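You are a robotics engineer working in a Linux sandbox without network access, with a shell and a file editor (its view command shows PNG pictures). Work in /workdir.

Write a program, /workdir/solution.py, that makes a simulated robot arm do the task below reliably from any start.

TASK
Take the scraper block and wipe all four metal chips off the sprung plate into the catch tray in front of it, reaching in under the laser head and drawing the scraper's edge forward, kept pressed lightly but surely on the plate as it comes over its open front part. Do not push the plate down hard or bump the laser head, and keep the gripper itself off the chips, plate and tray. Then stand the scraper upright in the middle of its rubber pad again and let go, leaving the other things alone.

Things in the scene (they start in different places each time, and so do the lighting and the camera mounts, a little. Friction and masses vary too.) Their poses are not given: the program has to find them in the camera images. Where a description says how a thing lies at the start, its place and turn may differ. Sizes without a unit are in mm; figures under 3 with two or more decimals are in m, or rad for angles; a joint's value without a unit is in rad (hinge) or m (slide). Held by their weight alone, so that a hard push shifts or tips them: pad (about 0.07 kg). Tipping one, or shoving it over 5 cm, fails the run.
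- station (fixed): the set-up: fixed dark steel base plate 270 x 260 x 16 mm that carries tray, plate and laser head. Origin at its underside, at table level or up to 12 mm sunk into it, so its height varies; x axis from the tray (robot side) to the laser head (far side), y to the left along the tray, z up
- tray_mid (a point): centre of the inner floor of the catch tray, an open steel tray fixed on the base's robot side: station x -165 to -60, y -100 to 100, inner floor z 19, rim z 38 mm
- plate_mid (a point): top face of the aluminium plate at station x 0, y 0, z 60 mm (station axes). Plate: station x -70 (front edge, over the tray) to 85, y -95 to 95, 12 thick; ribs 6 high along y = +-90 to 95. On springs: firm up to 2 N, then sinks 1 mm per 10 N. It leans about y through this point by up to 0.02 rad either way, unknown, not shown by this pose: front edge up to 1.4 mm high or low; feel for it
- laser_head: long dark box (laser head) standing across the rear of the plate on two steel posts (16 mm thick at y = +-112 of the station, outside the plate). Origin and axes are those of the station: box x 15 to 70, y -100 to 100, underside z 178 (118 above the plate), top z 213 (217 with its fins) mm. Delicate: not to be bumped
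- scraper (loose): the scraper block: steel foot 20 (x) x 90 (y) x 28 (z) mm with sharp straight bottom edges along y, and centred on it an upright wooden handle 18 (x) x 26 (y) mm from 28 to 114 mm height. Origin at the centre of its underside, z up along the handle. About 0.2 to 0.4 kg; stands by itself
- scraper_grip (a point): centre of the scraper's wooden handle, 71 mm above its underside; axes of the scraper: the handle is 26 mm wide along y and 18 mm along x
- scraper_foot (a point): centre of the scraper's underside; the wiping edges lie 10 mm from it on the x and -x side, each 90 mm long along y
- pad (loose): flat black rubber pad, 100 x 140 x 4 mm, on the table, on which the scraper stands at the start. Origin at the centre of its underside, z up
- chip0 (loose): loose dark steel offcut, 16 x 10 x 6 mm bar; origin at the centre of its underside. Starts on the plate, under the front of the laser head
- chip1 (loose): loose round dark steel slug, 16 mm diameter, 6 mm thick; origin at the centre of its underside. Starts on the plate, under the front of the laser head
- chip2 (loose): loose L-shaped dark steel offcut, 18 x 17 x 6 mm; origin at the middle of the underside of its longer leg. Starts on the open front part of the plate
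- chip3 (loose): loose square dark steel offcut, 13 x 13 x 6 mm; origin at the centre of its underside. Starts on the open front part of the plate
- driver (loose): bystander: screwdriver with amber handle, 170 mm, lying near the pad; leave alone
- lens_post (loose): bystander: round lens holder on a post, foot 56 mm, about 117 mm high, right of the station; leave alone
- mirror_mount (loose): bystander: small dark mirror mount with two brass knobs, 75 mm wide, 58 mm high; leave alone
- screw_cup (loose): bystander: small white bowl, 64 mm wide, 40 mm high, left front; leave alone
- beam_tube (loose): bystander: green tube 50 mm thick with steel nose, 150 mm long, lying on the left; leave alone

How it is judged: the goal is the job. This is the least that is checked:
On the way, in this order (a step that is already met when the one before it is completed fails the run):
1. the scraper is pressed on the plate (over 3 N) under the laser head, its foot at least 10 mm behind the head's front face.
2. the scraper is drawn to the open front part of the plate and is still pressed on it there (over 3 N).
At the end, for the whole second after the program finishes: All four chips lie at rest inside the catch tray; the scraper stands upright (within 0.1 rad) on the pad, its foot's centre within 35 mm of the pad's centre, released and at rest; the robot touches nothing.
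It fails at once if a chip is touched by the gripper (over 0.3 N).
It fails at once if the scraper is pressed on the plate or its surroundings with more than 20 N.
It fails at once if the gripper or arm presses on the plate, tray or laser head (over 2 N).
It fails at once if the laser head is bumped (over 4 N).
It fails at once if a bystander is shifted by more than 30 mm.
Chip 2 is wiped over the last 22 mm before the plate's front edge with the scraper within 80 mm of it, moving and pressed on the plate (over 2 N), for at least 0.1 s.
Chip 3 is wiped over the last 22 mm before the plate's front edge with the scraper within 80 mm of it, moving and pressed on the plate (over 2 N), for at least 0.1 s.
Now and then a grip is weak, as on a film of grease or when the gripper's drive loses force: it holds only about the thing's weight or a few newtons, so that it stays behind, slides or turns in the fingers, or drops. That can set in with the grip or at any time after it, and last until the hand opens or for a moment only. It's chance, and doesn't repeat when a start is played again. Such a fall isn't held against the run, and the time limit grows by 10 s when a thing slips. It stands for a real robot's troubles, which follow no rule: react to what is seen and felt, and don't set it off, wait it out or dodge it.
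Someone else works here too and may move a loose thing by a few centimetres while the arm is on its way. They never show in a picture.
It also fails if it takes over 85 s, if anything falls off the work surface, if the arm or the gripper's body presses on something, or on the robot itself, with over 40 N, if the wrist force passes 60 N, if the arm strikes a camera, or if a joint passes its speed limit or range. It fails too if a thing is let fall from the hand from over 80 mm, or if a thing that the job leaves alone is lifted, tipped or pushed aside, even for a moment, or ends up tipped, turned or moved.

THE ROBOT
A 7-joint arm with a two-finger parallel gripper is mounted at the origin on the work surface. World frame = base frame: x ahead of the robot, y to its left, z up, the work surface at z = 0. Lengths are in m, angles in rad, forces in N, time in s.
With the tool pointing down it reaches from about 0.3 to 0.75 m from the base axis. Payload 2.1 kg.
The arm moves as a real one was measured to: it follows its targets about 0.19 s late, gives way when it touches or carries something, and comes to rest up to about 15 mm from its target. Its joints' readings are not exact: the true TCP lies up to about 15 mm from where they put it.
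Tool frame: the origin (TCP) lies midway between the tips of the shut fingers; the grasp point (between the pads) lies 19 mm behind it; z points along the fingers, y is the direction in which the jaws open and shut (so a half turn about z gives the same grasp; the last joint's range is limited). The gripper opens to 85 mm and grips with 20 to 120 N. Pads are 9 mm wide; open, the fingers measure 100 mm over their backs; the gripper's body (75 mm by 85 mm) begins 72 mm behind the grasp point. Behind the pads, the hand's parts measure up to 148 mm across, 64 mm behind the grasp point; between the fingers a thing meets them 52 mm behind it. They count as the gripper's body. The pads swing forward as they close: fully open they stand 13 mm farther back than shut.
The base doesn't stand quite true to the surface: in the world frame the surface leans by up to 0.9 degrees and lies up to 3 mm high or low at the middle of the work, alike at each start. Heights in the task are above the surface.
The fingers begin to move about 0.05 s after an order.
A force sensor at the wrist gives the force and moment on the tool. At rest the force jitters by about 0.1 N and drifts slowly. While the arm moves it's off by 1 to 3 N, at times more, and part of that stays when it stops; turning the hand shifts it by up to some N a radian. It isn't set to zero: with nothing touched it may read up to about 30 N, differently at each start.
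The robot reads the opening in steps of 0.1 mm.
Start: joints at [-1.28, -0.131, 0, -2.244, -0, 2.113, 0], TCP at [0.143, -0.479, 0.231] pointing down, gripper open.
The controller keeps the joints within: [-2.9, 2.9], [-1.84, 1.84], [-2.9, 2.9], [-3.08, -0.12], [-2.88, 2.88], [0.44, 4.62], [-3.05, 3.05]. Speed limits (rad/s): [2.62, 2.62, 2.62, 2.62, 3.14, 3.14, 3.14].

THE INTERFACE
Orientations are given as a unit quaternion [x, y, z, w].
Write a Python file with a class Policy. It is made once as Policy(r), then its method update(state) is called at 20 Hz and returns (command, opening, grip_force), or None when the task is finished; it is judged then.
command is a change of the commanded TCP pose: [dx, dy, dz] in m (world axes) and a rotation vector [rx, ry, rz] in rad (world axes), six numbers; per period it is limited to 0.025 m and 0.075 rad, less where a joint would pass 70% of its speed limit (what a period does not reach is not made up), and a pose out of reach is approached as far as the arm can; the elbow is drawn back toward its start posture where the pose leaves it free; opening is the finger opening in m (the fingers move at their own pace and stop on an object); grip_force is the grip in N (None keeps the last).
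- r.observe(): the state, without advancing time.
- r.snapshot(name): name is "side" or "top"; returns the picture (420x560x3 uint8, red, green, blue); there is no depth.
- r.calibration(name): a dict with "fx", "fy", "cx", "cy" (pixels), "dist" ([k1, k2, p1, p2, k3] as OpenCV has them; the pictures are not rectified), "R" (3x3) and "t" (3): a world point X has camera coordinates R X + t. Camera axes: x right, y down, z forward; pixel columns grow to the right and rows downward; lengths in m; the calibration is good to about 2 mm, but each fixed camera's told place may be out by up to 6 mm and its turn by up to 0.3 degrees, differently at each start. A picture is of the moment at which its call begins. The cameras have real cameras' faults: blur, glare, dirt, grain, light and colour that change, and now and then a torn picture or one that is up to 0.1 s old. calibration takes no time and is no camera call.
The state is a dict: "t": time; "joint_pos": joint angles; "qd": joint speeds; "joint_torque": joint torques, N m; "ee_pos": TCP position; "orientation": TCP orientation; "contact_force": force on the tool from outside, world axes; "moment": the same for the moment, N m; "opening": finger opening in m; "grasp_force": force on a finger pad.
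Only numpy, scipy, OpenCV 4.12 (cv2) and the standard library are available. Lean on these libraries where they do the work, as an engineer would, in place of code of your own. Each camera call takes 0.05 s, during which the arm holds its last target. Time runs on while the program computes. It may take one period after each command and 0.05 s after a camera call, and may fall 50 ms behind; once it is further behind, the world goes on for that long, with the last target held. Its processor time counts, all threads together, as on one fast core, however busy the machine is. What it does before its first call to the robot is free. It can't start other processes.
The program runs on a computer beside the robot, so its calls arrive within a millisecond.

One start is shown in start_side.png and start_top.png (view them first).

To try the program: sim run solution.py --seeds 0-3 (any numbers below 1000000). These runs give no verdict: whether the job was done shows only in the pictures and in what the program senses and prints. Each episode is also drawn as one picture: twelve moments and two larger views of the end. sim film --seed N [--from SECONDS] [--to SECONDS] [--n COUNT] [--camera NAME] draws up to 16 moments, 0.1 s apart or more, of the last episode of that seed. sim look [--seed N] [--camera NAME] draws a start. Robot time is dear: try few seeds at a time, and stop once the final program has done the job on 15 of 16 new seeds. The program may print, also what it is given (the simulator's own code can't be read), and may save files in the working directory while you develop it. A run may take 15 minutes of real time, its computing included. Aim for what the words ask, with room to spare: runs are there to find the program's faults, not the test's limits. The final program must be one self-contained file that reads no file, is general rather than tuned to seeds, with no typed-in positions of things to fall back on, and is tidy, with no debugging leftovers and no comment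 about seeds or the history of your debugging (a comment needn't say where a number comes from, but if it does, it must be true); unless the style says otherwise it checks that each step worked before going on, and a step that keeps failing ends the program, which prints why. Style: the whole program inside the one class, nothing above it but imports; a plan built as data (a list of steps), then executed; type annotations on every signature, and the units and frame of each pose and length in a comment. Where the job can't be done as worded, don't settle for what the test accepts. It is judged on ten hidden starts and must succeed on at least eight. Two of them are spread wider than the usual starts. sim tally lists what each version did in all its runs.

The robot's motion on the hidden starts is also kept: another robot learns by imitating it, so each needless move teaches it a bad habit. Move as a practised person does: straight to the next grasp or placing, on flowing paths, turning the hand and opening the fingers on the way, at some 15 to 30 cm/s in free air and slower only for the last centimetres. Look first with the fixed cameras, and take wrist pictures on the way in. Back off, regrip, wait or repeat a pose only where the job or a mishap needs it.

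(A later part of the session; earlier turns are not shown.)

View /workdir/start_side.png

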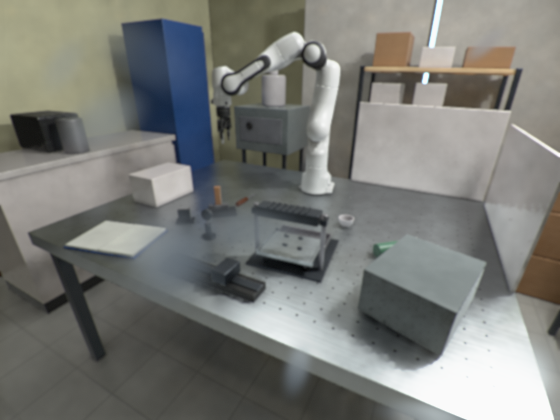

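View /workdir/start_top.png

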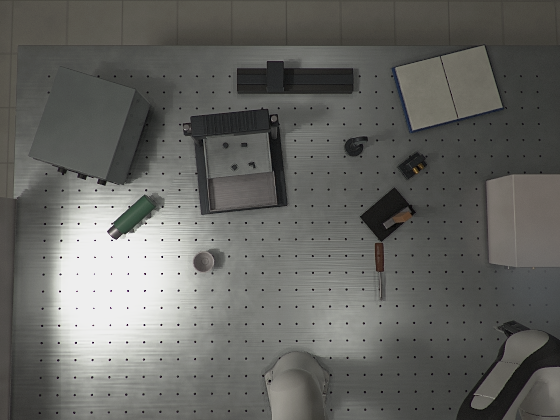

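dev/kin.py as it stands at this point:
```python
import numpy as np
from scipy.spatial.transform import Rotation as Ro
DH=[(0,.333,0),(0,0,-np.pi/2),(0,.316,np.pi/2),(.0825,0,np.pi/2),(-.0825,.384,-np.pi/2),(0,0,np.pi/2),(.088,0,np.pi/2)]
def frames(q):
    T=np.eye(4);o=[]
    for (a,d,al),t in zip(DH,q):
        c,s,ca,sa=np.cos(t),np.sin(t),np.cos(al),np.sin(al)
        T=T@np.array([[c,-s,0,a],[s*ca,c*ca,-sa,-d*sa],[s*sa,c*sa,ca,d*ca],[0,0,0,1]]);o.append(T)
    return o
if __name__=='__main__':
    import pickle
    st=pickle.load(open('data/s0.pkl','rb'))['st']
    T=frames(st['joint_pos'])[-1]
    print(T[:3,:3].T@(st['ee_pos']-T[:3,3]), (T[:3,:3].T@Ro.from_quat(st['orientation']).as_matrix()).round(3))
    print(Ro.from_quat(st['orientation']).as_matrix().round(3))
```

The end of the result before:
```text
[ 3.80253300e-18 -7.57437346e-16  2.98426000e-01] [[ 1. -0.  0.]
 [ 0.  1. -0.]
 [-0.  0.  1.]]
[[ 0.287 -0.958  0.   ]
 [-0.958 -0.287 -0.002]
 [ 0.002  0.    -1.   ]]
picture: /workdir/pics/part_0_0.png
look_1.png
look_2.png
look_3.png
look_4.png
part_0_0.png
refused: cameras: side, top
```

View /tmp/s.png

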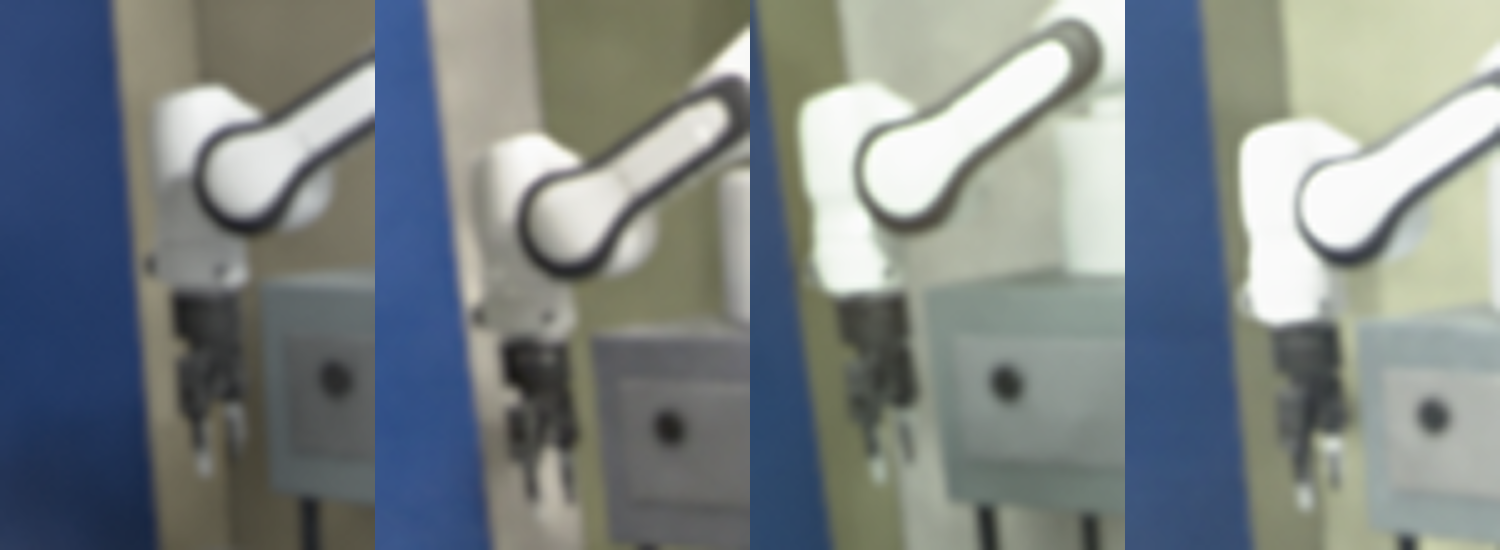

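```bash
cd /workdir; cat > dev/vis0.py <<'E'
import numpy as np, cv2, pickle, itertools, time
from scipy.spatial.transform import Rotation as Ro
def project(c,X):
    Y=X@c['R'].T+c['t']; u=Y[...,:2]/Y[...,2:]
    k=c['dist']; r2=(u*u).sum(-1,keepdims=True)
    return u*(1+k[0]*r2+k[1]*r2*r2)*[c['fx'],c['fy']]+[c['cx'],c['cy']]
def back(c,px,z):
    u=cv2.undistortPoints(np.array(px,float).reshape(-1,1,2),np.array([[c['fx'],0,c['cx']],[0,c['fy'],c['cy']],[0,0,1]]),c['dist']).reshape(-1,2)
    d=np.c_[u,np.ones(len(u))]@c['R']; o=-c['R'].T@c['t']
    return o+d*((z-o[2])/d[:,2])[:,None]
def load(i): return pickle.load(open(f'/workdir/data/s{i}.pkl','rb'))
E
cat > dev/t1.py <<'E'
from vis0 import *
from kin import *
from scipy.optimize import least_squares
d=load(1);c=d['cal']['top']
for i in range(6):
  d=load(i)
  for n in('top','side'):
    g=[cv2.cvtColor(x,cv2.COLOR_RGB2GRAY).astype('f4') for x in d[n]]
    print(n,[np.round(cv2.phaseCorrelate(g[0],x)[0],2) for x in g[1:]],[round(x.mean(),1) for x in g],(g[0]-g[1]).std())
# reach
for th in (20,30,35,40,45):
  for x in (.34,.38,.42,.5,.58):
    R=Ro.from_euler('y',-np.radians(th)).as_matrix()@np.diag([1,-1,-1])
    def f(v):
        q=[0,v[0],0,v[1],0,v[2],0];T=frames(q)[-1];p=T[:3,3]+T[:3,2]*.2984
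        return [p[0]-x,p[2]-.115,T[0,2]-R[0,2]]
    s=least_squares(f,[0,-2.5,3]);print(th,x,s.x.round(2),round(s.cost,6))
E
cd dev; python3 t1.py
```

```text
top [array([ 0., -0.]), array([0.  , 0.01])] [np.float32(96.5), np.float32(96.5), np.float32(96.5)] 1.4167261
side [array([0.  , 0.01]), array([-0., -0.])] [np.float32(89.1), np.float32(89.1), np.float32(87.9)] 0.7878784
top [array([-0.01,  0.  ]), array([-0.01,  0.  ])] [np.float32(116.5), np.float32(116.5), np.float32(116.5)] 1.3746408
side [array([ 0.01, -0.01]), array([ 0.01, -0.01])] [np.float32(109.8), np.float32(110.6), np.float32(107.6)] 4.5134597
top [array([-0.01,  0.01]), array([-0.01,  0.  ])] [np.float32(94.9), np.float32(95.2), np.float32(94.9)] 5.7067885
side [array([-0.01,  0.  ]), array([ 0.  , -0.01])] [np.float32(143.5), np.float32(141.2), np.float32(143.4)] 1.087917
top [array([-0.  , -0.01]), array([-0., -0.])] [np.float32(107.3), np.float32(107.1), np.float32(107.1)] 1.9860977
side [array([-0.01, -0.  ]), array([0., 0.])] [np.float32(80.2), np.float32(77.5), np.float32(77.4)] 1.1936702
top [array([-0., -0.]), array([-0.,  0.])] [np.float32(100.4), np.float32(100.8), np.float32(100.6)] 5.0142636
side [array([ 0.01, -0.  ]), array([0.01, 0.  ])] [np.float32(55.5), np.float32(56.2), np.float32(55.6)] 3.006088
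top [array([-0.  , -0.01]), array([ 0., -0.])] [np.float32(117.9), np.float32(117.9), np.float32(117.9)] 1.2936906
side [array([ 0.01, -0.03]), array([-0., -0.])] [np.float32(155.8), np.float32(166.4), np.float32(160.6)] 4.158104
20 0.34 [-0.68 -3.2   2.87] 0.0
20 0.38 [-0.48 -3.08  2.95] 0.0
20 0.42 [-0.34 -2.96  2.97] 0.0
20 0.5 [-0.1  -2.71  2.96] 0.0
20 0.58 [ 0.1  -2.45  2.9 ] 0.0
30 0.34 [-0.7  -3.35  3.17] 0.0
30 0.38 [-0.47 -3.22  3.27] 0.0
30 0.42 [-0.31 -3.09  3.3 ] 0.0
30 0.5 [-0.09 -2.85  3.28] 0.0
30 0.58 [ 0.1  -2.59  3.22] 0.0
35 0.34 [-0.63 -3.4   3.38] 0.0
35 0.38 [-0.4  -3.27  3.48] 0.0
35 0.42 [-0.26 -3.14  3.5 ] 0.0
35 0.5 [-0.05 -2.9   3.46] 0.0
35 0.58 [ 0.12 -2.65  3.38] 0.0
40 0.34 [-0.43 -3.43  3.69] 0.0
40 0.38 [-0.27 -3.3   3.73] 0.0
40 0.42 [-0.16 -3.18  3.72] 0.0
40 0.5 [ 0.01 -2.94  3.65] 0.0
40 0.58 [ 0.16 -2.69  3.55] 0.0
45 0.34 [-0.11 -3.41  4.09] 0.0
45 0.38 [-0.07 -3.3   4.02] 0.0
45 0.42 [-0.02 -3.19  3.96] 0.0
45 0.5 [ 0.1  -2.96  3.84] 0.0
45 0.58 [ 0.22 -2.72  3.73] 0.0
```

```bash
cd /workdir/dev; cat > vis1.py <<'E'
from vis0 import *
def corners(b): return np.array(list(itertools.product(b[0:2],b[2:4],b[4:6])),float)
def box_edges(b):
    C=corners(b); return [(C[i],C[j]) for i in range(8) for j in range(i+1,8) if bin(i^j).count('1')==1]
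def hidden(P,eye,boxes):
    d=eye-P; d=np.where(abs(d)<1e-9,1e-9,d)
    lo=(boxes[:,None,0::2]+3e-4-P)/d; hi=(boxes[:,None,1::2]-3e-4-P)/d
    a=np.minimum(lo,hi).max(-1); b=np.maximum(lo,hi).min(-1)
    return ((a<b)&(b>0)).any(0)
def draw(img,c,boxes,R,p,sc,off,col=(0,255,0)):
    eye=R.T@(-c['R'].T@c['t']-p)
    for b in boxes:
        for A,B in box_edges(b):
            P=np.linspace(A,B,max(3,int(np.linalg.norm(A-B)/.004)));P=P[~hidden(P,eye,boxes)]
            for u in project(c,P@R.T+p):
                cv2.circle(img,tuple(np.round((u-off+.5)*sc-.5).astype(int)),1,col,-1)
ST=np.array([[-170,100,-130,130,0,16],[-165,-60,-100,100,16,38],[-70,85,-95,95,48,60],[15,70,-100,100,178,213]])/1e3
if __name__=='__main__':
    d=load(1);c=d['cal']['top']
    im=np.mean(d['top'],0).astype('u1')[:,:,::-1]
    # hand-picked plate front corners
    P=back(c,[[140+(632-510)/1.5,70+169/1.5],[140+(728-510)/1.5,70+169/1.5]],.055);print(P)
    p=P.mean(0)+[.07,0,0];p[2]=-.005
    o=np.array([195,110]);sc=9
    big=cv2.resize(im[110:230,195:310],None,fx=sc,fy=sc,interpolation=cv2.INTER_CUBIC)
    draw(big,c,ST,np.eye(3),p,sc,o)
    c=d['cal']['side'];o=np.array([225,180])
    b2=cv2.resize(np.mean(d['side'],0).astype('u1')[180:300,225:345,::-1],None,fx=sc,fy=sc,interpolation=cv2.INTER_CUBIC)
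    draw(b2,c,ST,np.eye(3),p,sc,o)
    cv2.imwrite('/tmp/a.png',np.hstack([big,b2]))
E
python3 vis1.py
```

View /tmp/a.png

```text
[[0.58504895 0.23821685 0.055     ]
 [0.5812589  0.05023727 0.055     ]]
```

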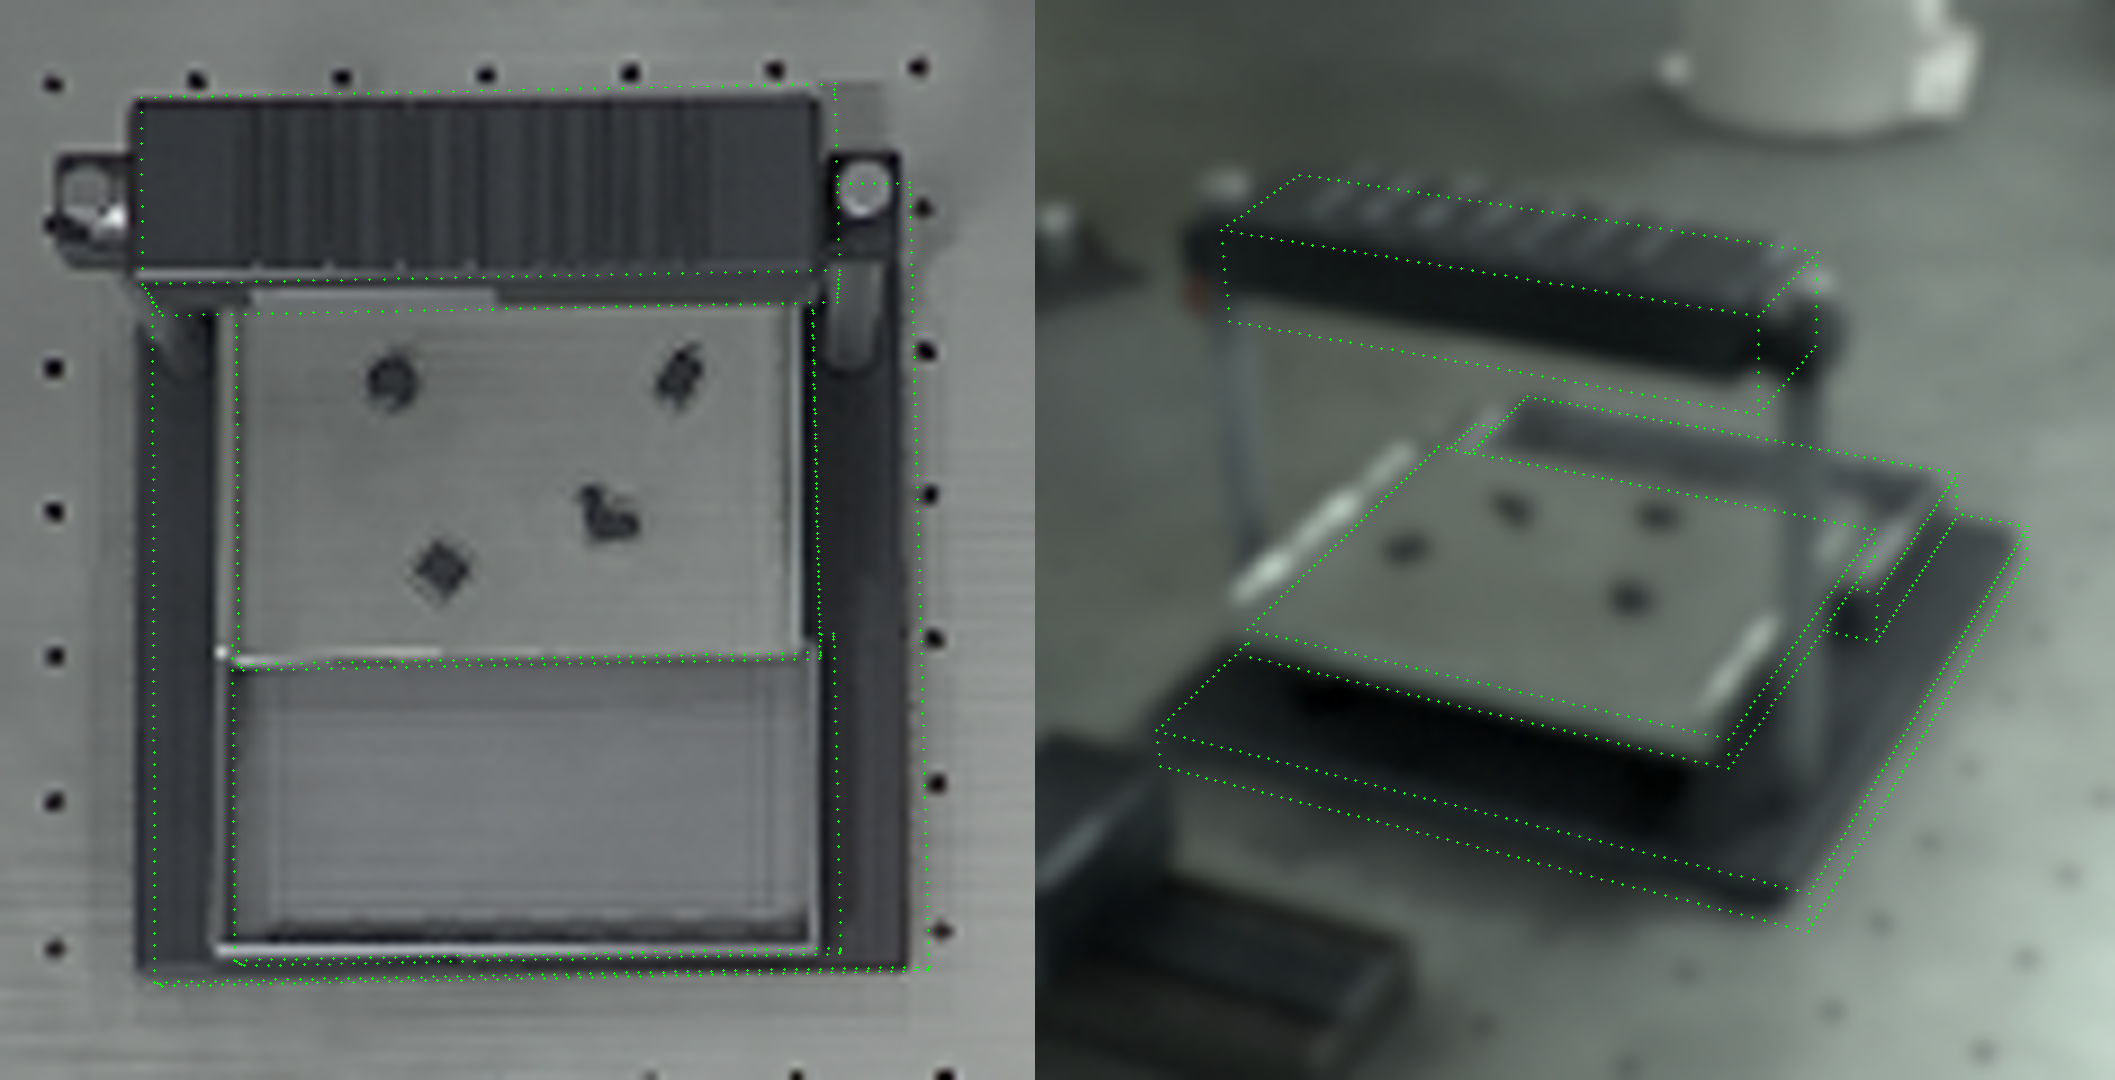

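```bash
cd /workdir; cat > dev/exp1.py <<'E'
import numpy as np, pickle
from scipy.spatial.transform import Rotation as Ro
def ori(yaw,tilt): return Ro.from_euler('z',yaw)*Ro.from_euler('y',-tilt)*Ro.from_euler('x',np.pi)
class Policy:
    def __init__(s, r):
        s.r=r; st=r.observe(); s.p=st['ee_pos'].copy(); s.R=Ro.from_quat(st['orientation']); s.o=.085
        s.log=[]; s.pics=[]; s.g=s.run(); s.st=st
    def shot(s,tag):
        s.pics.append((tag,s.r.observe(),{n:[s.r.snapshot(n) for _ in range(2)] for n in('top','side')}))
    def mv(s,p,R,T,hold=1.0):
        p0,R0=s.p.copy(),s.R; rv=(R*R0.inv()).as_rotvec(); n=int(T*20)
        for i in range(1,n+1+int(hold*20)):
            u=min(i/n,1);u=u**3*(10-15*u+6*u*u)
            pn=p0+(np.array(p)-p0)*u;Rn=Ro.from_rotvec(rv*u)*R0
            c=np.r_[pn-s.p,(Rn*s.R.inv()).as_rotvec()];s.p,s.R=pn,Rn
            yield c
    def run(s):
        s.shot('start')
        s.o=.06
        yield from s.mv([.41,-.31,.17],ori(0,0),2); s.shot('pre0')
        yield from s.mv([.41,-.31,.17],ori(0,.3),1); s.shot('pre1')
        s.o=.026
        yield from s.mv([.52,.14,.17],ori(0,.3),2.5); s.shot('st0')
        yield from s.mv([.56,.14,.15],ori(0,.6),1.5); s.shot('st1')
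        s.o=.06
        yield from s.mv([.62,.07,.78],ori(0,1.57),3.5); s.shot('hi0')
        s.o=.026
        yield from s.mv([.62,.07,.78],ori(0,1.57),.1); s.shot('hi1')
        yield from s.mv([.62,.07,.78],ori(0,1.57)*Ro.from_euler('z',1.57),2); s.shot('hi2')
    def update(s,st):
        s.log.append((st,s.p.copy(),s.R.as_quat()))
        c=next(s.g,None)
        if c is None:
            pickle.dump((s.log,s.pics,{n:s.r.calibration(n) for n in('top','side')}),open('/workdir/data/exp1.pkl','wb'));return None
        return c,s.o,60
E
sim run dev/exp1.py --seeds 1; cd dev; cat > t2.py <<'E'
from vis0 import *
log,pics,cal=pickle.load(open('../data/exp1.pkl','rb'))
for st,p,q in log[::3]:
    print(f"{st['t']:.2f}",(p*1e3).round(0),((st['ee_pos']-p)*1e3).round(1),np.degrees((Ro.from_quat(st['orientation'])*Ro.from_quat(q).inv()).as_rotvec()).round(1),st['contact_force'].round(1),round(st['opening'],3))
rows=[]
for n in('top','side'):
  T=[]
  for tag,st,im in pics[1:5]:
    u=project(cal[n],st['ee_pos']);o=np.round(u).astype(int)-[40,40]
    b=cv2.resize(np.mean(im[n],0).astype('u1')[o[1]:o[1]+80,o[0]:o[0]+80,::-1],None,fx=6,fy=6,interpolation=cv2.INTER_CUBIC)
    cv2.circle(b,tuple(((u-o+.5)*6).astype(int)),3,(0,255,0),-1);T.append(b)
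  rows.append(np.hstack(T))
cv2.imwrite('/tmp/a.png',np.vstack(rows))
T=[]
for tag,st,im in pics[5:]:
    u=project(cal['top'],st['ee_pos']);o=np.round(u).astype(int)-[70,15];print(u)
    o=np.maximum(o,0)
    b=cv2.resize(np.mean(im['top'],0).astype('u1')[o[1]:o[1]+200,o[0]:o[0]+140,::-1],None,fx=4,fy=4,interpolation=cv2.INTER_CUBIC)
    R=Ro.from_quat(st['orientation'])
    for z in range(0,200,20):
      for a in range(-60,61,20):
        X=st['ee_pos']+R.apply([a/1e3,0,-z/1e3] if tag=='hi2' else [0,a/1e3,-z/1e3])
        cv2.circle(b,tuple(((project(cal['top'],X)-o+.5)*4).astype(int)),2,(0,255,0),-1)
    T.append(b)
cv2.imwrite('/tmp/b.png',np.hstack(T))
E
python3 t2.py
```

View /tmp/a.png

View /tmp/b.png

```text
seed 1: ran (22.5 s)
  peaks (forces smoothed over 0.04 s; joint_speed as a share of its limit): {'wrist_N': 0.84, 'joint_speed': 0.56}
seed 1 drawn, picture: /workdir/pics/film_25_1.png
1 run
0.00 [ 144. -479.  232.] [0. 0. 0.] [0. 0. 0.] [ 1.  -6.6 -3. ] 0.085
0.35 [ 145. -479.  232.] [-1.  -0.6  0.2] [ 0.   0.  -0.3] [ 1.  -6.5 -3. ] 0.072
0.50 [ 151. -475.  230.] [-6.5 -4.3  1.7] [-0.   0.  -1.9] [ 0.8 -6.3 -2.7] 0.06
0.65 [ 165. -466.  227.] [-15.8 -11.6   4.7] [-0.   0.1 -4.7] [ 0.6 -6.6 -3.5] 0.06
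0.80 [ 187. -452.  222.] [-26.  -19.3   7.3] [ 0.2  0.3 -7.7] [ 0.2 -7.4 -2.7] 0.06
0.95 [ 217. -433.  215.] [-34.9 -25.6   8.5] [  0.6   0.7 -10.3] [ 0.8 -6.6 -2.9] 0.06
1.10 [ 252. -410.  207.] [-40.5 -30.9   9. ] [  0.6   1.  -12.2] [-0.5 -6.5 -3.2] 0.06
1.25 [ 289. -387.  198.] [-42.9 -32.6   9.6] [  0.4   1.2 -13.2] [ 1.4 -6.1 -2.9] 0.06
1.40 [ 325. -364.  190.] [-42.5 -29.8  11.4] [  0.    1.2 -13.2] [ 2.8 -5.1 -3.8] 0.06
1.55 [ 357. -343.  182.] [-39.3 -24.3  13.2] [ -0.4   1.1 -12. ] [ 1.6 -4.3 -2.8] 0.06
1.70 [ 382. -328.  176.] [-33.5 -17.   11.5] [ -0.5   0.9 -10. ] [ 0.9 -5.7 -3.5] 0.06
1.85 [ 399. -317.  173.] [-26.3  -8.2   7.3] [-0.4  0.7 -7.4] [ 2.6 -4.  -0.9] 0.06
2.00 [ 408. -311.  171.] [-17.1  -1.1   4.2] [-0.2  0.6 -4.6] [ 2.1 -4.3 -3.6] 0.06
2.15 [ 410. -310.  170.] [-8.7  3.6  2.1] [ 0.1  0.6 -2.4] [ 2.  -3.7 -3.4] 0.06
2.30 [ 410. -310.  170.] [-4.3  5.5  0.9] [ 0.2  0.5 -1.2] [ 2.1 -4.4 -3. ] 0.06
2.45 [ 410. -310.  170.] [-3.6  5.2  0.8] [ 0.2  0.5 -0.9] [ 1.5 -4.8 -3. ] 0.06
2.60 [ 410. -310.  170.] [-3.9  4.4  1. ] [ 0.2  0.5 -0.8] [ 1.3 -4.7 -3.2] 0.06
2.75 [ 410. -310.  170.] [-4.   4.3  1. ] [ 0.2  0.5 -0.8] [ 1.5 -4.7 -3.1] 0.06
2.90 [ 410. -310.  170.] [-3.8  4.5  1. ] [ 0.2  0.5 -0.8] [ 1.3 -4.6 -3.2] 0.06
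3.05 [ 410. -310.  170.] [-3.7  4.6  1. ] [ 0.3  0.4 -0.8] [ 1.4 -4.7 -3.2] 0.06
3.20 [ 410. -310.  170.] [-3.7  4.6  1.1] [ 0.3  0.4 -0.8] [ 1.5 -4.6 -3.1] 0.06
3.55 [ 410. -310.  170.] [-3.7  4.7  1.1] [ 0.3  0.9 -0.8] [ 1.5 -4.5 -3.1] 0.06
3.70 [ 410. -310.  170.] [-2.8  3.2  1.6] [ 0.1  3.  -0.6] [ 1.4 -4.7 -3.8] 0.06
3.85 [ 410. -310.  170.] [ 2.2 -1.4  1.5] [-0.1  5.4 -0.5] [ 2.3 -4.3 -3.2] 0.06
4.00 [ 410. -310.  170.] [ 7.2 -4.7 -2.4] [ 0.1  6.5 -0.3] [ 1.6 -4.7 -3.5] 0.06
4.15 [ 410. -310.  170.] [ 7.7 -6.6 -5.2] [ 0.4  5.8 -0.3] [ 1.6 -5.2 -2.5] 0.06
4.30 [ 410. -310.  170.] [ 5.  -6.6 -5.5] [ 0.5  3.8 -0.3] [ 1.4 -4.8 -2.9] 0.06
4.45 [ 410. -310.  170.] [ 2.  -5.1 -4.6] [ 0.5  2.  -0.2] [ 0.6 -5.1 -2.6] 0.06
4.60 [ 410. -310.  170.] [ 1.1 -3.3 -3.4] [ 0.5  1.4 -0.2] [ 1.4 -5.  -2.5] 0.06
4.75 [ 410. -310.  170.] [ 1.7 -2.3 -2.6] [ 0.4  1.3 -0.1] [ 1.3 -4.6 -2.5] 0.06
4.90 [ 410. -310.  170.] [ 2.  -2.1 -2.5] [ 0.4  1.3 -0.1] [ 1.2 -4.8 -2.5] 0.06
5.05 [ 410. -310.  170.] [ 2.  -2.1 -2.5] [ 0.5  1.2 -0.1] [ 1.1 -4.8 -2.5] 0.06
5.20 [ 410. -310.  170.] [ 2.  -2.2 -2.4] [ 0.5  1.2 -0.1] [ 1.2 -4.8 -2.6] 0.06
5.35 [ 410. -310.  170.] [ 2.1 -2.1 -2.5] [ 0.5  1.2 -0.1] [ 1.2 -4.8 -2.6] 0.06
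5.70 [ 410. -310.  170.] [ 2.1 -2.3 -2.4] [ 0.5  1.2 -0.1] [ 1.2 -4.9 -2.6] 0.054
5.85 [ 411. -306.  170.] [ 1.4 -5.7 -2.5] [ 0.5  1.2 -0.1] [ 1.1 -5.  -2.5] 0.032
6.00 [ 413. -296.  170.] [ -0.4 -14.   -3. ] [0.5 1.2 0.1] [ 0.4 -5.8 -2.3] 0.026
6.15 [ 418. -277.  170.] [ -3.2 -26.3  -3.8] [0.4 1.2 0.7] [ 1.2 -5.2 -2.8] 0.026
6.30 [ 425. -248.  170.] [ -5.3 -39.1  -4.5] [0.4 1.1 1. ] [ 1.3 -5.8 -3.3] 0.026
6.45 [ 434. -211.  170.] [ -5.5 -49.   -4.7] [0.5 1.1 1.1] [ 1.7 -5.7 -3.5] 0.026
6.60 [ 445. -167.  170.] [ -5.1 -55.7  -4.6] [0.7 1.1 1.1] [ 0.8 -5.2 -3.6] 0.026
6.75 [ 457. -119.  170.] [ -5.1 -59.1  -4.2] [0.8 1.  1.2] [ 1.8 -5.4 -2.1] 0.026
6.90 [469. -68. 170.] [ -5.6 -59.   -3.3] [0.9 0.9 1.2] [ 1.4 -5.2 -3.5] 0.026
7.05 [481. -19. 170.] [ -6.6 -55.7  -2.3] [1.1 0.8 1.1] [ 2.2 -4.5 -3.2] 0.026
7.20 [492.  27. 170.] [ -9.8 -51.3  -2.3] [0.9 0.7 1. ] [ 0.2 -3.7 -3.6] 0.026
7.35 [502.  67. 170.] [-14.7 -46.2  -1.2] [0.3 0.7 0.9] [-0.7 -5.2 -2.3] 0.026
7.50 [510.  98. 170.] [-15.9 -39.3   1.9] [-0.3  0.4  0.7] [ 1.1 -5.1 -1.4] 0.026
7.65 [515. 120. 170.] [-14.  -30.4   3.5] [-0.6  0.1  0.6] [ 0.6 -5.2 -2.3] 0.026
7.80 [518. 134. 170.] [-10.4 -20.6   3.3] [-0.5 -0.   0.5] [ 0.5 -4.6 -1.4] 0.026
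7.95 [520. 139. 170.] [ -6.6 -11.4   2.2] [-0.3 -0.   0.4] [ 2.1 -4.4 -2. ] 0.026
8.10 [520. 140. 170.] [-3.8 -3.8  0.9] [-0.1  0.   0.4] [ 0.8 -4.3 -2.4] 0.026
8.25 [520. 140. 170.] [-2.5 -1.7  0.2] [-0.   0.1  0.4] [ 0.9 -4.5 -2.7] 0.026
8.40 [520. 140. 170.] [-1.9 -2.3  0. ] [0.  0.1 0.3] [ 1.3 -4.9 -2.5] 0.026
8.55 [520. 140. 170.] [-1.8 -2.6  0.1] [0.  0.1 0.3] [ 1.1 -4.7 -2.6] 0.026
8.70 [520. 140. 170.] [-1.8 -2.4  0.3] [0.  0.1 0.3] [ 1.  -4.8 -2.7] 0.026
8.85 [520. 140. 170.] [-1.8 -2.2  0.4] [0.1 0.1 0.3] [ 1.1 -4.8 -2.6] 0.026
9.00 [520. 140. 170.] [-1.8 -2.1  0.4] [0.1 0.1 0.4] [ 1.  -4.8 -2.5] 0.026
9.35 [520. 140. 170.] [-1.9 -1.9  0.3] [0.1 0.1 0.4] [ 0.9 -4.8 -2.6] 0.026
9.50 [521. 140. 170.] [-2.7 -1.9  0.6] [0.1 0.4 0.4] [ 1.  -4.7 -2.7] 0.026
9.65 [523. 140. 168.] [-5.2 -2.3  2. ] [-0.   1.5  0.3] [ 1.1 -5.  -2.5] 0.026
9.80 [528. 140. 166.] [-6.4 -2.3  5.3] [-0.2  2.8  0.3] [ 1.  -5.3 -1.4] 0.026
9.95 [535. 140. 162.] [-5.3 -1.7  8.5] [-0.2  3.6  0.3] [ 1.2 -4.8 -2.8] 0.026
10.10 [542. 140. 159.] [-5.5 -1.2  9. ] [-0.4  4.   0.3] [ 2.  -4.9 -2.4] 0.026
10.25 [550. 140. 155.] [-6.2  0.2  8.2] [-0.7  3.9  0.4] [ 1.1 -4.6 -1.9] 0.026
10.40 [555. 140. 152.] [-6.  -0.5  7. ] [-1.   3.2  0.3] [ 1.6 -4.7 -2.5] 0.026
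10.55 [559. 140. 151.] [-8.3 -2.   3.2] [-1.1  2.4  0.2] [ 0.4 -5.4 -3.2] 0.026
10.70 [560. 140. 150.] [-7.5 -3.3  0.7] [-1.1  1.4 -0. ] [ 0.3 -4.8 -2.3] 0.026
10.85 [560. 140. 150.] [-4.2 -5.2 -0.1] [-1.1  0.6 -0.3] [ 0.3 -4.2 -2.1] 0.026
11.00 [560. 140. 150.] [-2.1 -6.  -0.2] [-1.   0.4 -0.4] [ 0.8 -5.1 -2.5] 0.026
11.15 [560. 140. 150.] [-1.7 -5.6 -0.1] [-1.   0.4 -0.3] [ 0.8 -4.7 -2.8] 0.026
11.30 [560. 140. 150.] [-1.7 -5.  -0. ] [-1.   0.3 -0.3] [ 0.6 -4.8 -2.6] 0.026
11.45 [560. 140. 150.] [-1.7 -5.  -0. ] [-1.   0.3 -0.3] [ 0.8 -4.9 -2.5] 0.026
11.60 [560. 140. 150.] [-1.7 -5.1 -0. ] [-1.   0.3 -0.3] [ 0.7 -4.8 -2.5] 0.026
11.75 [560. 140. 150.] [-1.7 -5.1 -0.1] [-1.   0.3 -0.3] [ 0.9 -4.8 -2.5] 0.026
12.10 [560. 140. 150.] [-1.8 -4.9 -0.2] [-1.   0.4 -0.3] [ 0.8 -4.9 -2.6] 0.032
12.25 [560. 140. 152.] [-1.9 -4.8 -2.1] [-1.   0.5 -0.3] [ 0.7 -4.9 -2.4] 0.054
12.40 [561. 139. 158.] [-2.  -3.9 -7.4] [-0.9  1.  -0.3] [ 0.7 -5.2 -2.2] 0.06
12.55 [562. 138. 169.] [ -1.5  -2.1 -16.7] [-0.7  1.7 -0.2] [ 1.  -4.7 -2. ] 0.06
12.70 [563. 136. 186.] [ -0.3  -0.  -28. ] [-0.5  2.6 -0.2] [ 0.2 -4.9 -1.8] 0.06
12.85 [566. 133. 211.] [  2.1   1.9 -37.3] [-0.4  3.2 -0.3] [ 0.7 -4.5 -3. ] 0.06
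13.00 [569. 130. 241.] [  6.2   4.  -43.9] [-0.3  3.7 -0.4] [ 0.6 -5.8 -1.6] 0.06
13.15 [572. 126. 278.] [  8.8   5.6 -50.1] [-0.2  4.2 -0.4] [ 0.5 -3.4 -1.7] 0.06
13.30 [576. 121. 320.] [  9.6   6.5 -55.6] [-0.3  4.8 -0.4] [ 1.5 -3.5 -2.4] 0.06
13.45 [581. 116. 366.] [  9.4   7.  -59.3] [-0.3  5.2 -0.4] [-0.5 -6.5 -2.1] 0.06
13.60 [585. 111. 415.] [  7.3   7.  -62.5] [-0.2  5.5 -0.5] [-0.1 -6.  -2.8] 0.06
13.75 [590. 105. 465.] [  3.1   6.  -65.9] [-0.2  5.8 -0.6] [ 1.6 -5.6 -1.9] 0.06
13.90 [595.  99. 515.] [  0.    5.7 -66. ] [-0.1  5.9 -0.7] [ 0.9 -5.4 -2.2] 0.06
14.05 [599.  94. 564.] [ -2.4   7.1 -63.9] [ 0.   5.8 -0.6] [-0.1 -6.3 -1. ] 0.06
14.20 [604.  89. 610.] [ -3.9   7.9 -60.6] [ 0.1  5.5 -0.4] [ 0.2 -5.1 -0.1] 0.06
14.35 [608.  84. 652.] [ -4.7   6.5 -56. ] [ 0.2  5.1 -0.4] [-0.8 -4.9 -1.7] 0.06
14.50 [611.  80. 689.] [ -5.5   3.6 -50.1] [ 0.3  4.6 -0.4] [-1.3 -3.3 -4.2] 0.06
14.65 [614.  77. 719.] [ -7.9   1.4 -42.5] [ 0.3  3.9 -0.6] [-0.5 -5.5 -2.3] 0.06
14.80 [617.  74. 744.] [ -9.2   0.7 -34.7] [ 0.3  3.3 -0.6] [-0.1 -5.1 -2.4] 0.06
14.95 [618.  72. 761.] [ -8.5   0.2 -27.4] [ 0.3  2.7 -0.6] [-1.5 -5.6 -3.1] 0.06
15.10 [619.  71. 772.] [ -6.7  -0.4 -20.6] [ 0.3  2.1 -0.6] [-1.2 -5.7 -2.1] 0.06
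15.25 [620.  70. 778.] [ -4.8  -1.  -14.2] [ 0.3  1.6 -0.6] [-0.9 -4.8 -2.9] 0.06
15.40 [620.  70. 780.] [-3.3 -1.3 -9.2] [ 0.2  1.2 -0.5] [-0.5 -4.9 -2.3] 0.06
15.55 [620.  70. 780.] [-2.3 -1.4 -6.6] [ 0.2  1.  -0.5] [-1.  -4.8 -2.8] 0.06
15.70 [620.  70. 780.] [-1.8 -1.2 -5.7] [ 0.2  0.9 -0.5] [-1.1 -5.1 -3.1] 0.06
15.85 [620.  70. 780.] [-1.3 -1.  -4.9] [ 0.2  0.9 -0.5] [-1.1 -4.7 -2.8] 0.06
16.00 [620.  70. 780.] [-1.  -1.  -4.1] [ 0.2  0.8 -0.5] [-1.1 -5.1 -2.8] 0.06
16.15 [620.  70. 780.] [-0.6 -0.9 -3.3] [ 0.2  0.8 -0.5] [-1.  -4.9 -2.8] 0.06
16.30 [620.  70. 780.] [-0.3 -0.8 -2.7] [ 0.2  0.8 -0.4] [-1.  -4.6 -2.8] 0.06
16.45 [620.  70. 780.] [ 0.1 -0.7 -2.1] [ 0.2  0.8 -0.4] [-0.9 -4.9 -2.8] 0.06
16.80 [620.  70. 780.] [ 0.6 -0.6 -1.3] [ 0.2  0.8 -0.4] [-1.  -4.8 -2.7] 0.054
16.95 [620.  70. 780.] [ 0.7 -0.7 -0.9] [ 0.2  0.8 -0.4] [-1.1 -4.9 -2.5] 0.032
17.10 [620.  70. 780.] [ 1.  -0.6 -0.5] [ 0.2  0.7 -0.4] [-1.  -4.7 -2.7] 0.026
17.25 [620.  70. 780.] [ 1.2 -0.4 -0.1] [ 0.2  0.7 -0.4] [-1.  -4.7 -2.8] 0.026
17.40 [620.  70. 780.] [ 1.4 -0.3  0.2] [ 0.2  0.7 -0.4] [-1.  -4.9 -2.8] 0.026
17.55 [620.  70. 780.] [ 1.6 -0.3  0.1] [ 0.2  0.7 -0.3] [-0.9 -4.7 -2.9] 0.026
17.70 [620.  70. 780.] [ 1.8 -0.2  0.1] [ 0.2  0.8 -0.3] [-0.8 -4.6 -2.9] 0.026
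18.05 [620.  70. 780.] [ 2.1 -0.1 -0. ] [ 0.2  0.8 -0.3] [-1.  -4.6 -2.6] 0.026
18.20 [620.  70. 780.] [ 2.1 -0.2  0. ] [-0.5  0.8 -0.3] [-0.9 -4.7 -2.5] 0.026
18.35 [620.  70. 780.] [ 2.3 -0.2  0.1] [-2.7  0.8 -0.2] [-0.8 -4.8 -2.5] 0.026
18.50 [620.  70. 780.] [ 2.6 -0.2  0.3] [-6.5  0.8 -0.1] [-1.3 -4.8 -2.3] 0.026
18.65 [620.  70. 780.] [ 3.  -0.2  0.4] [-10.5   0.8   0. ] [-0.9 -5.  -2.9] 0.026
18.80 [620.  70. 780.] [3.6 0.1 0.5] [-13.8   0.8   0.2] [-0.7 -5.  -2.3] 0.026
18.95 [620.  70. 780.] [4.3 0.6 0.4] [-16.    0.8   0.3] [-0.5 -5.4 -2.9] 0.026
19.10 [620.  70. 780.] [5.  1.1 0.3] [-17.1   0.8   0.5] [-1.  -5.5 -3. ] 0.026
19.25 [620.  70. 780.] [ 5.6  1.4 -0.3] [-16.7   0.7   0.6] [ 0.2 -6.3 -2.3] 0.026
19.40 [620.  70. 780.] [ 6.2  1.6 -1.5] [-14.9   0.7   0.7] [-0.3 -7.4 -3.1] 0.026
19.55 [620.  70. 780.] [ 6.3  1.5 -2.6] [-12.2   0.8   0.7] [-0.8 -6.7 -3.5] 0.026
19.70 [620.  70. 780.] [ 6.   1.4 -3.2] [-8.7  0.8  0.7] [-1.6 -7.4 -2.8] 0.026
19.85 [620.  70. 780.] [ 5.6  1.3 -3.4] [-5.3  0.8  0.7] [-0.9 -6.8 -3.6] 0.026
20.00 [620.  70. 780.] [ 5.6  1.2 -3.4] [-2.7  0.8  0.6] [-1.  -6.7 -3.4] 0.026
20.15 [620.  70. 780.] [ 5.6  1.2 -3.4] [-1.4  0.8  0.6] [-1.1 -6.6 -3.4] 0.026
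20.30 [620.  70. 780.] [ 5.5  1.1 -3.3] [-0.8  0.8  0.6] [-1.  -6.8 -3.8] 0.026
20.45 [620.  70. 780.] [ 5.5  2.  -3.2] [-0.6  0.8  0.6] [-0.5 -6.6 -4. ] 0.026
20.60 [620.  70. 780.] [ 5.5  3.  -2.9] [-0.5  0.8  0.7] [-0.9 -6.8 -3.5] 0.026
20.75 [620.  70. 780.] [ 5.5  2.8 -2.4] [-0.5  0.7  0.6] [-0.9 -7.  -3.5] 0.026
20.90 [620.  70. 780.] [ 5.5  2.1 -1.9] [-0.5  0.7  0.5] [-1.  -7.3 -3.7] 0.026
[277.02408645  46.90049632]
[276.52481134  44.70279355]
[274.73400533  42.53551579]
```

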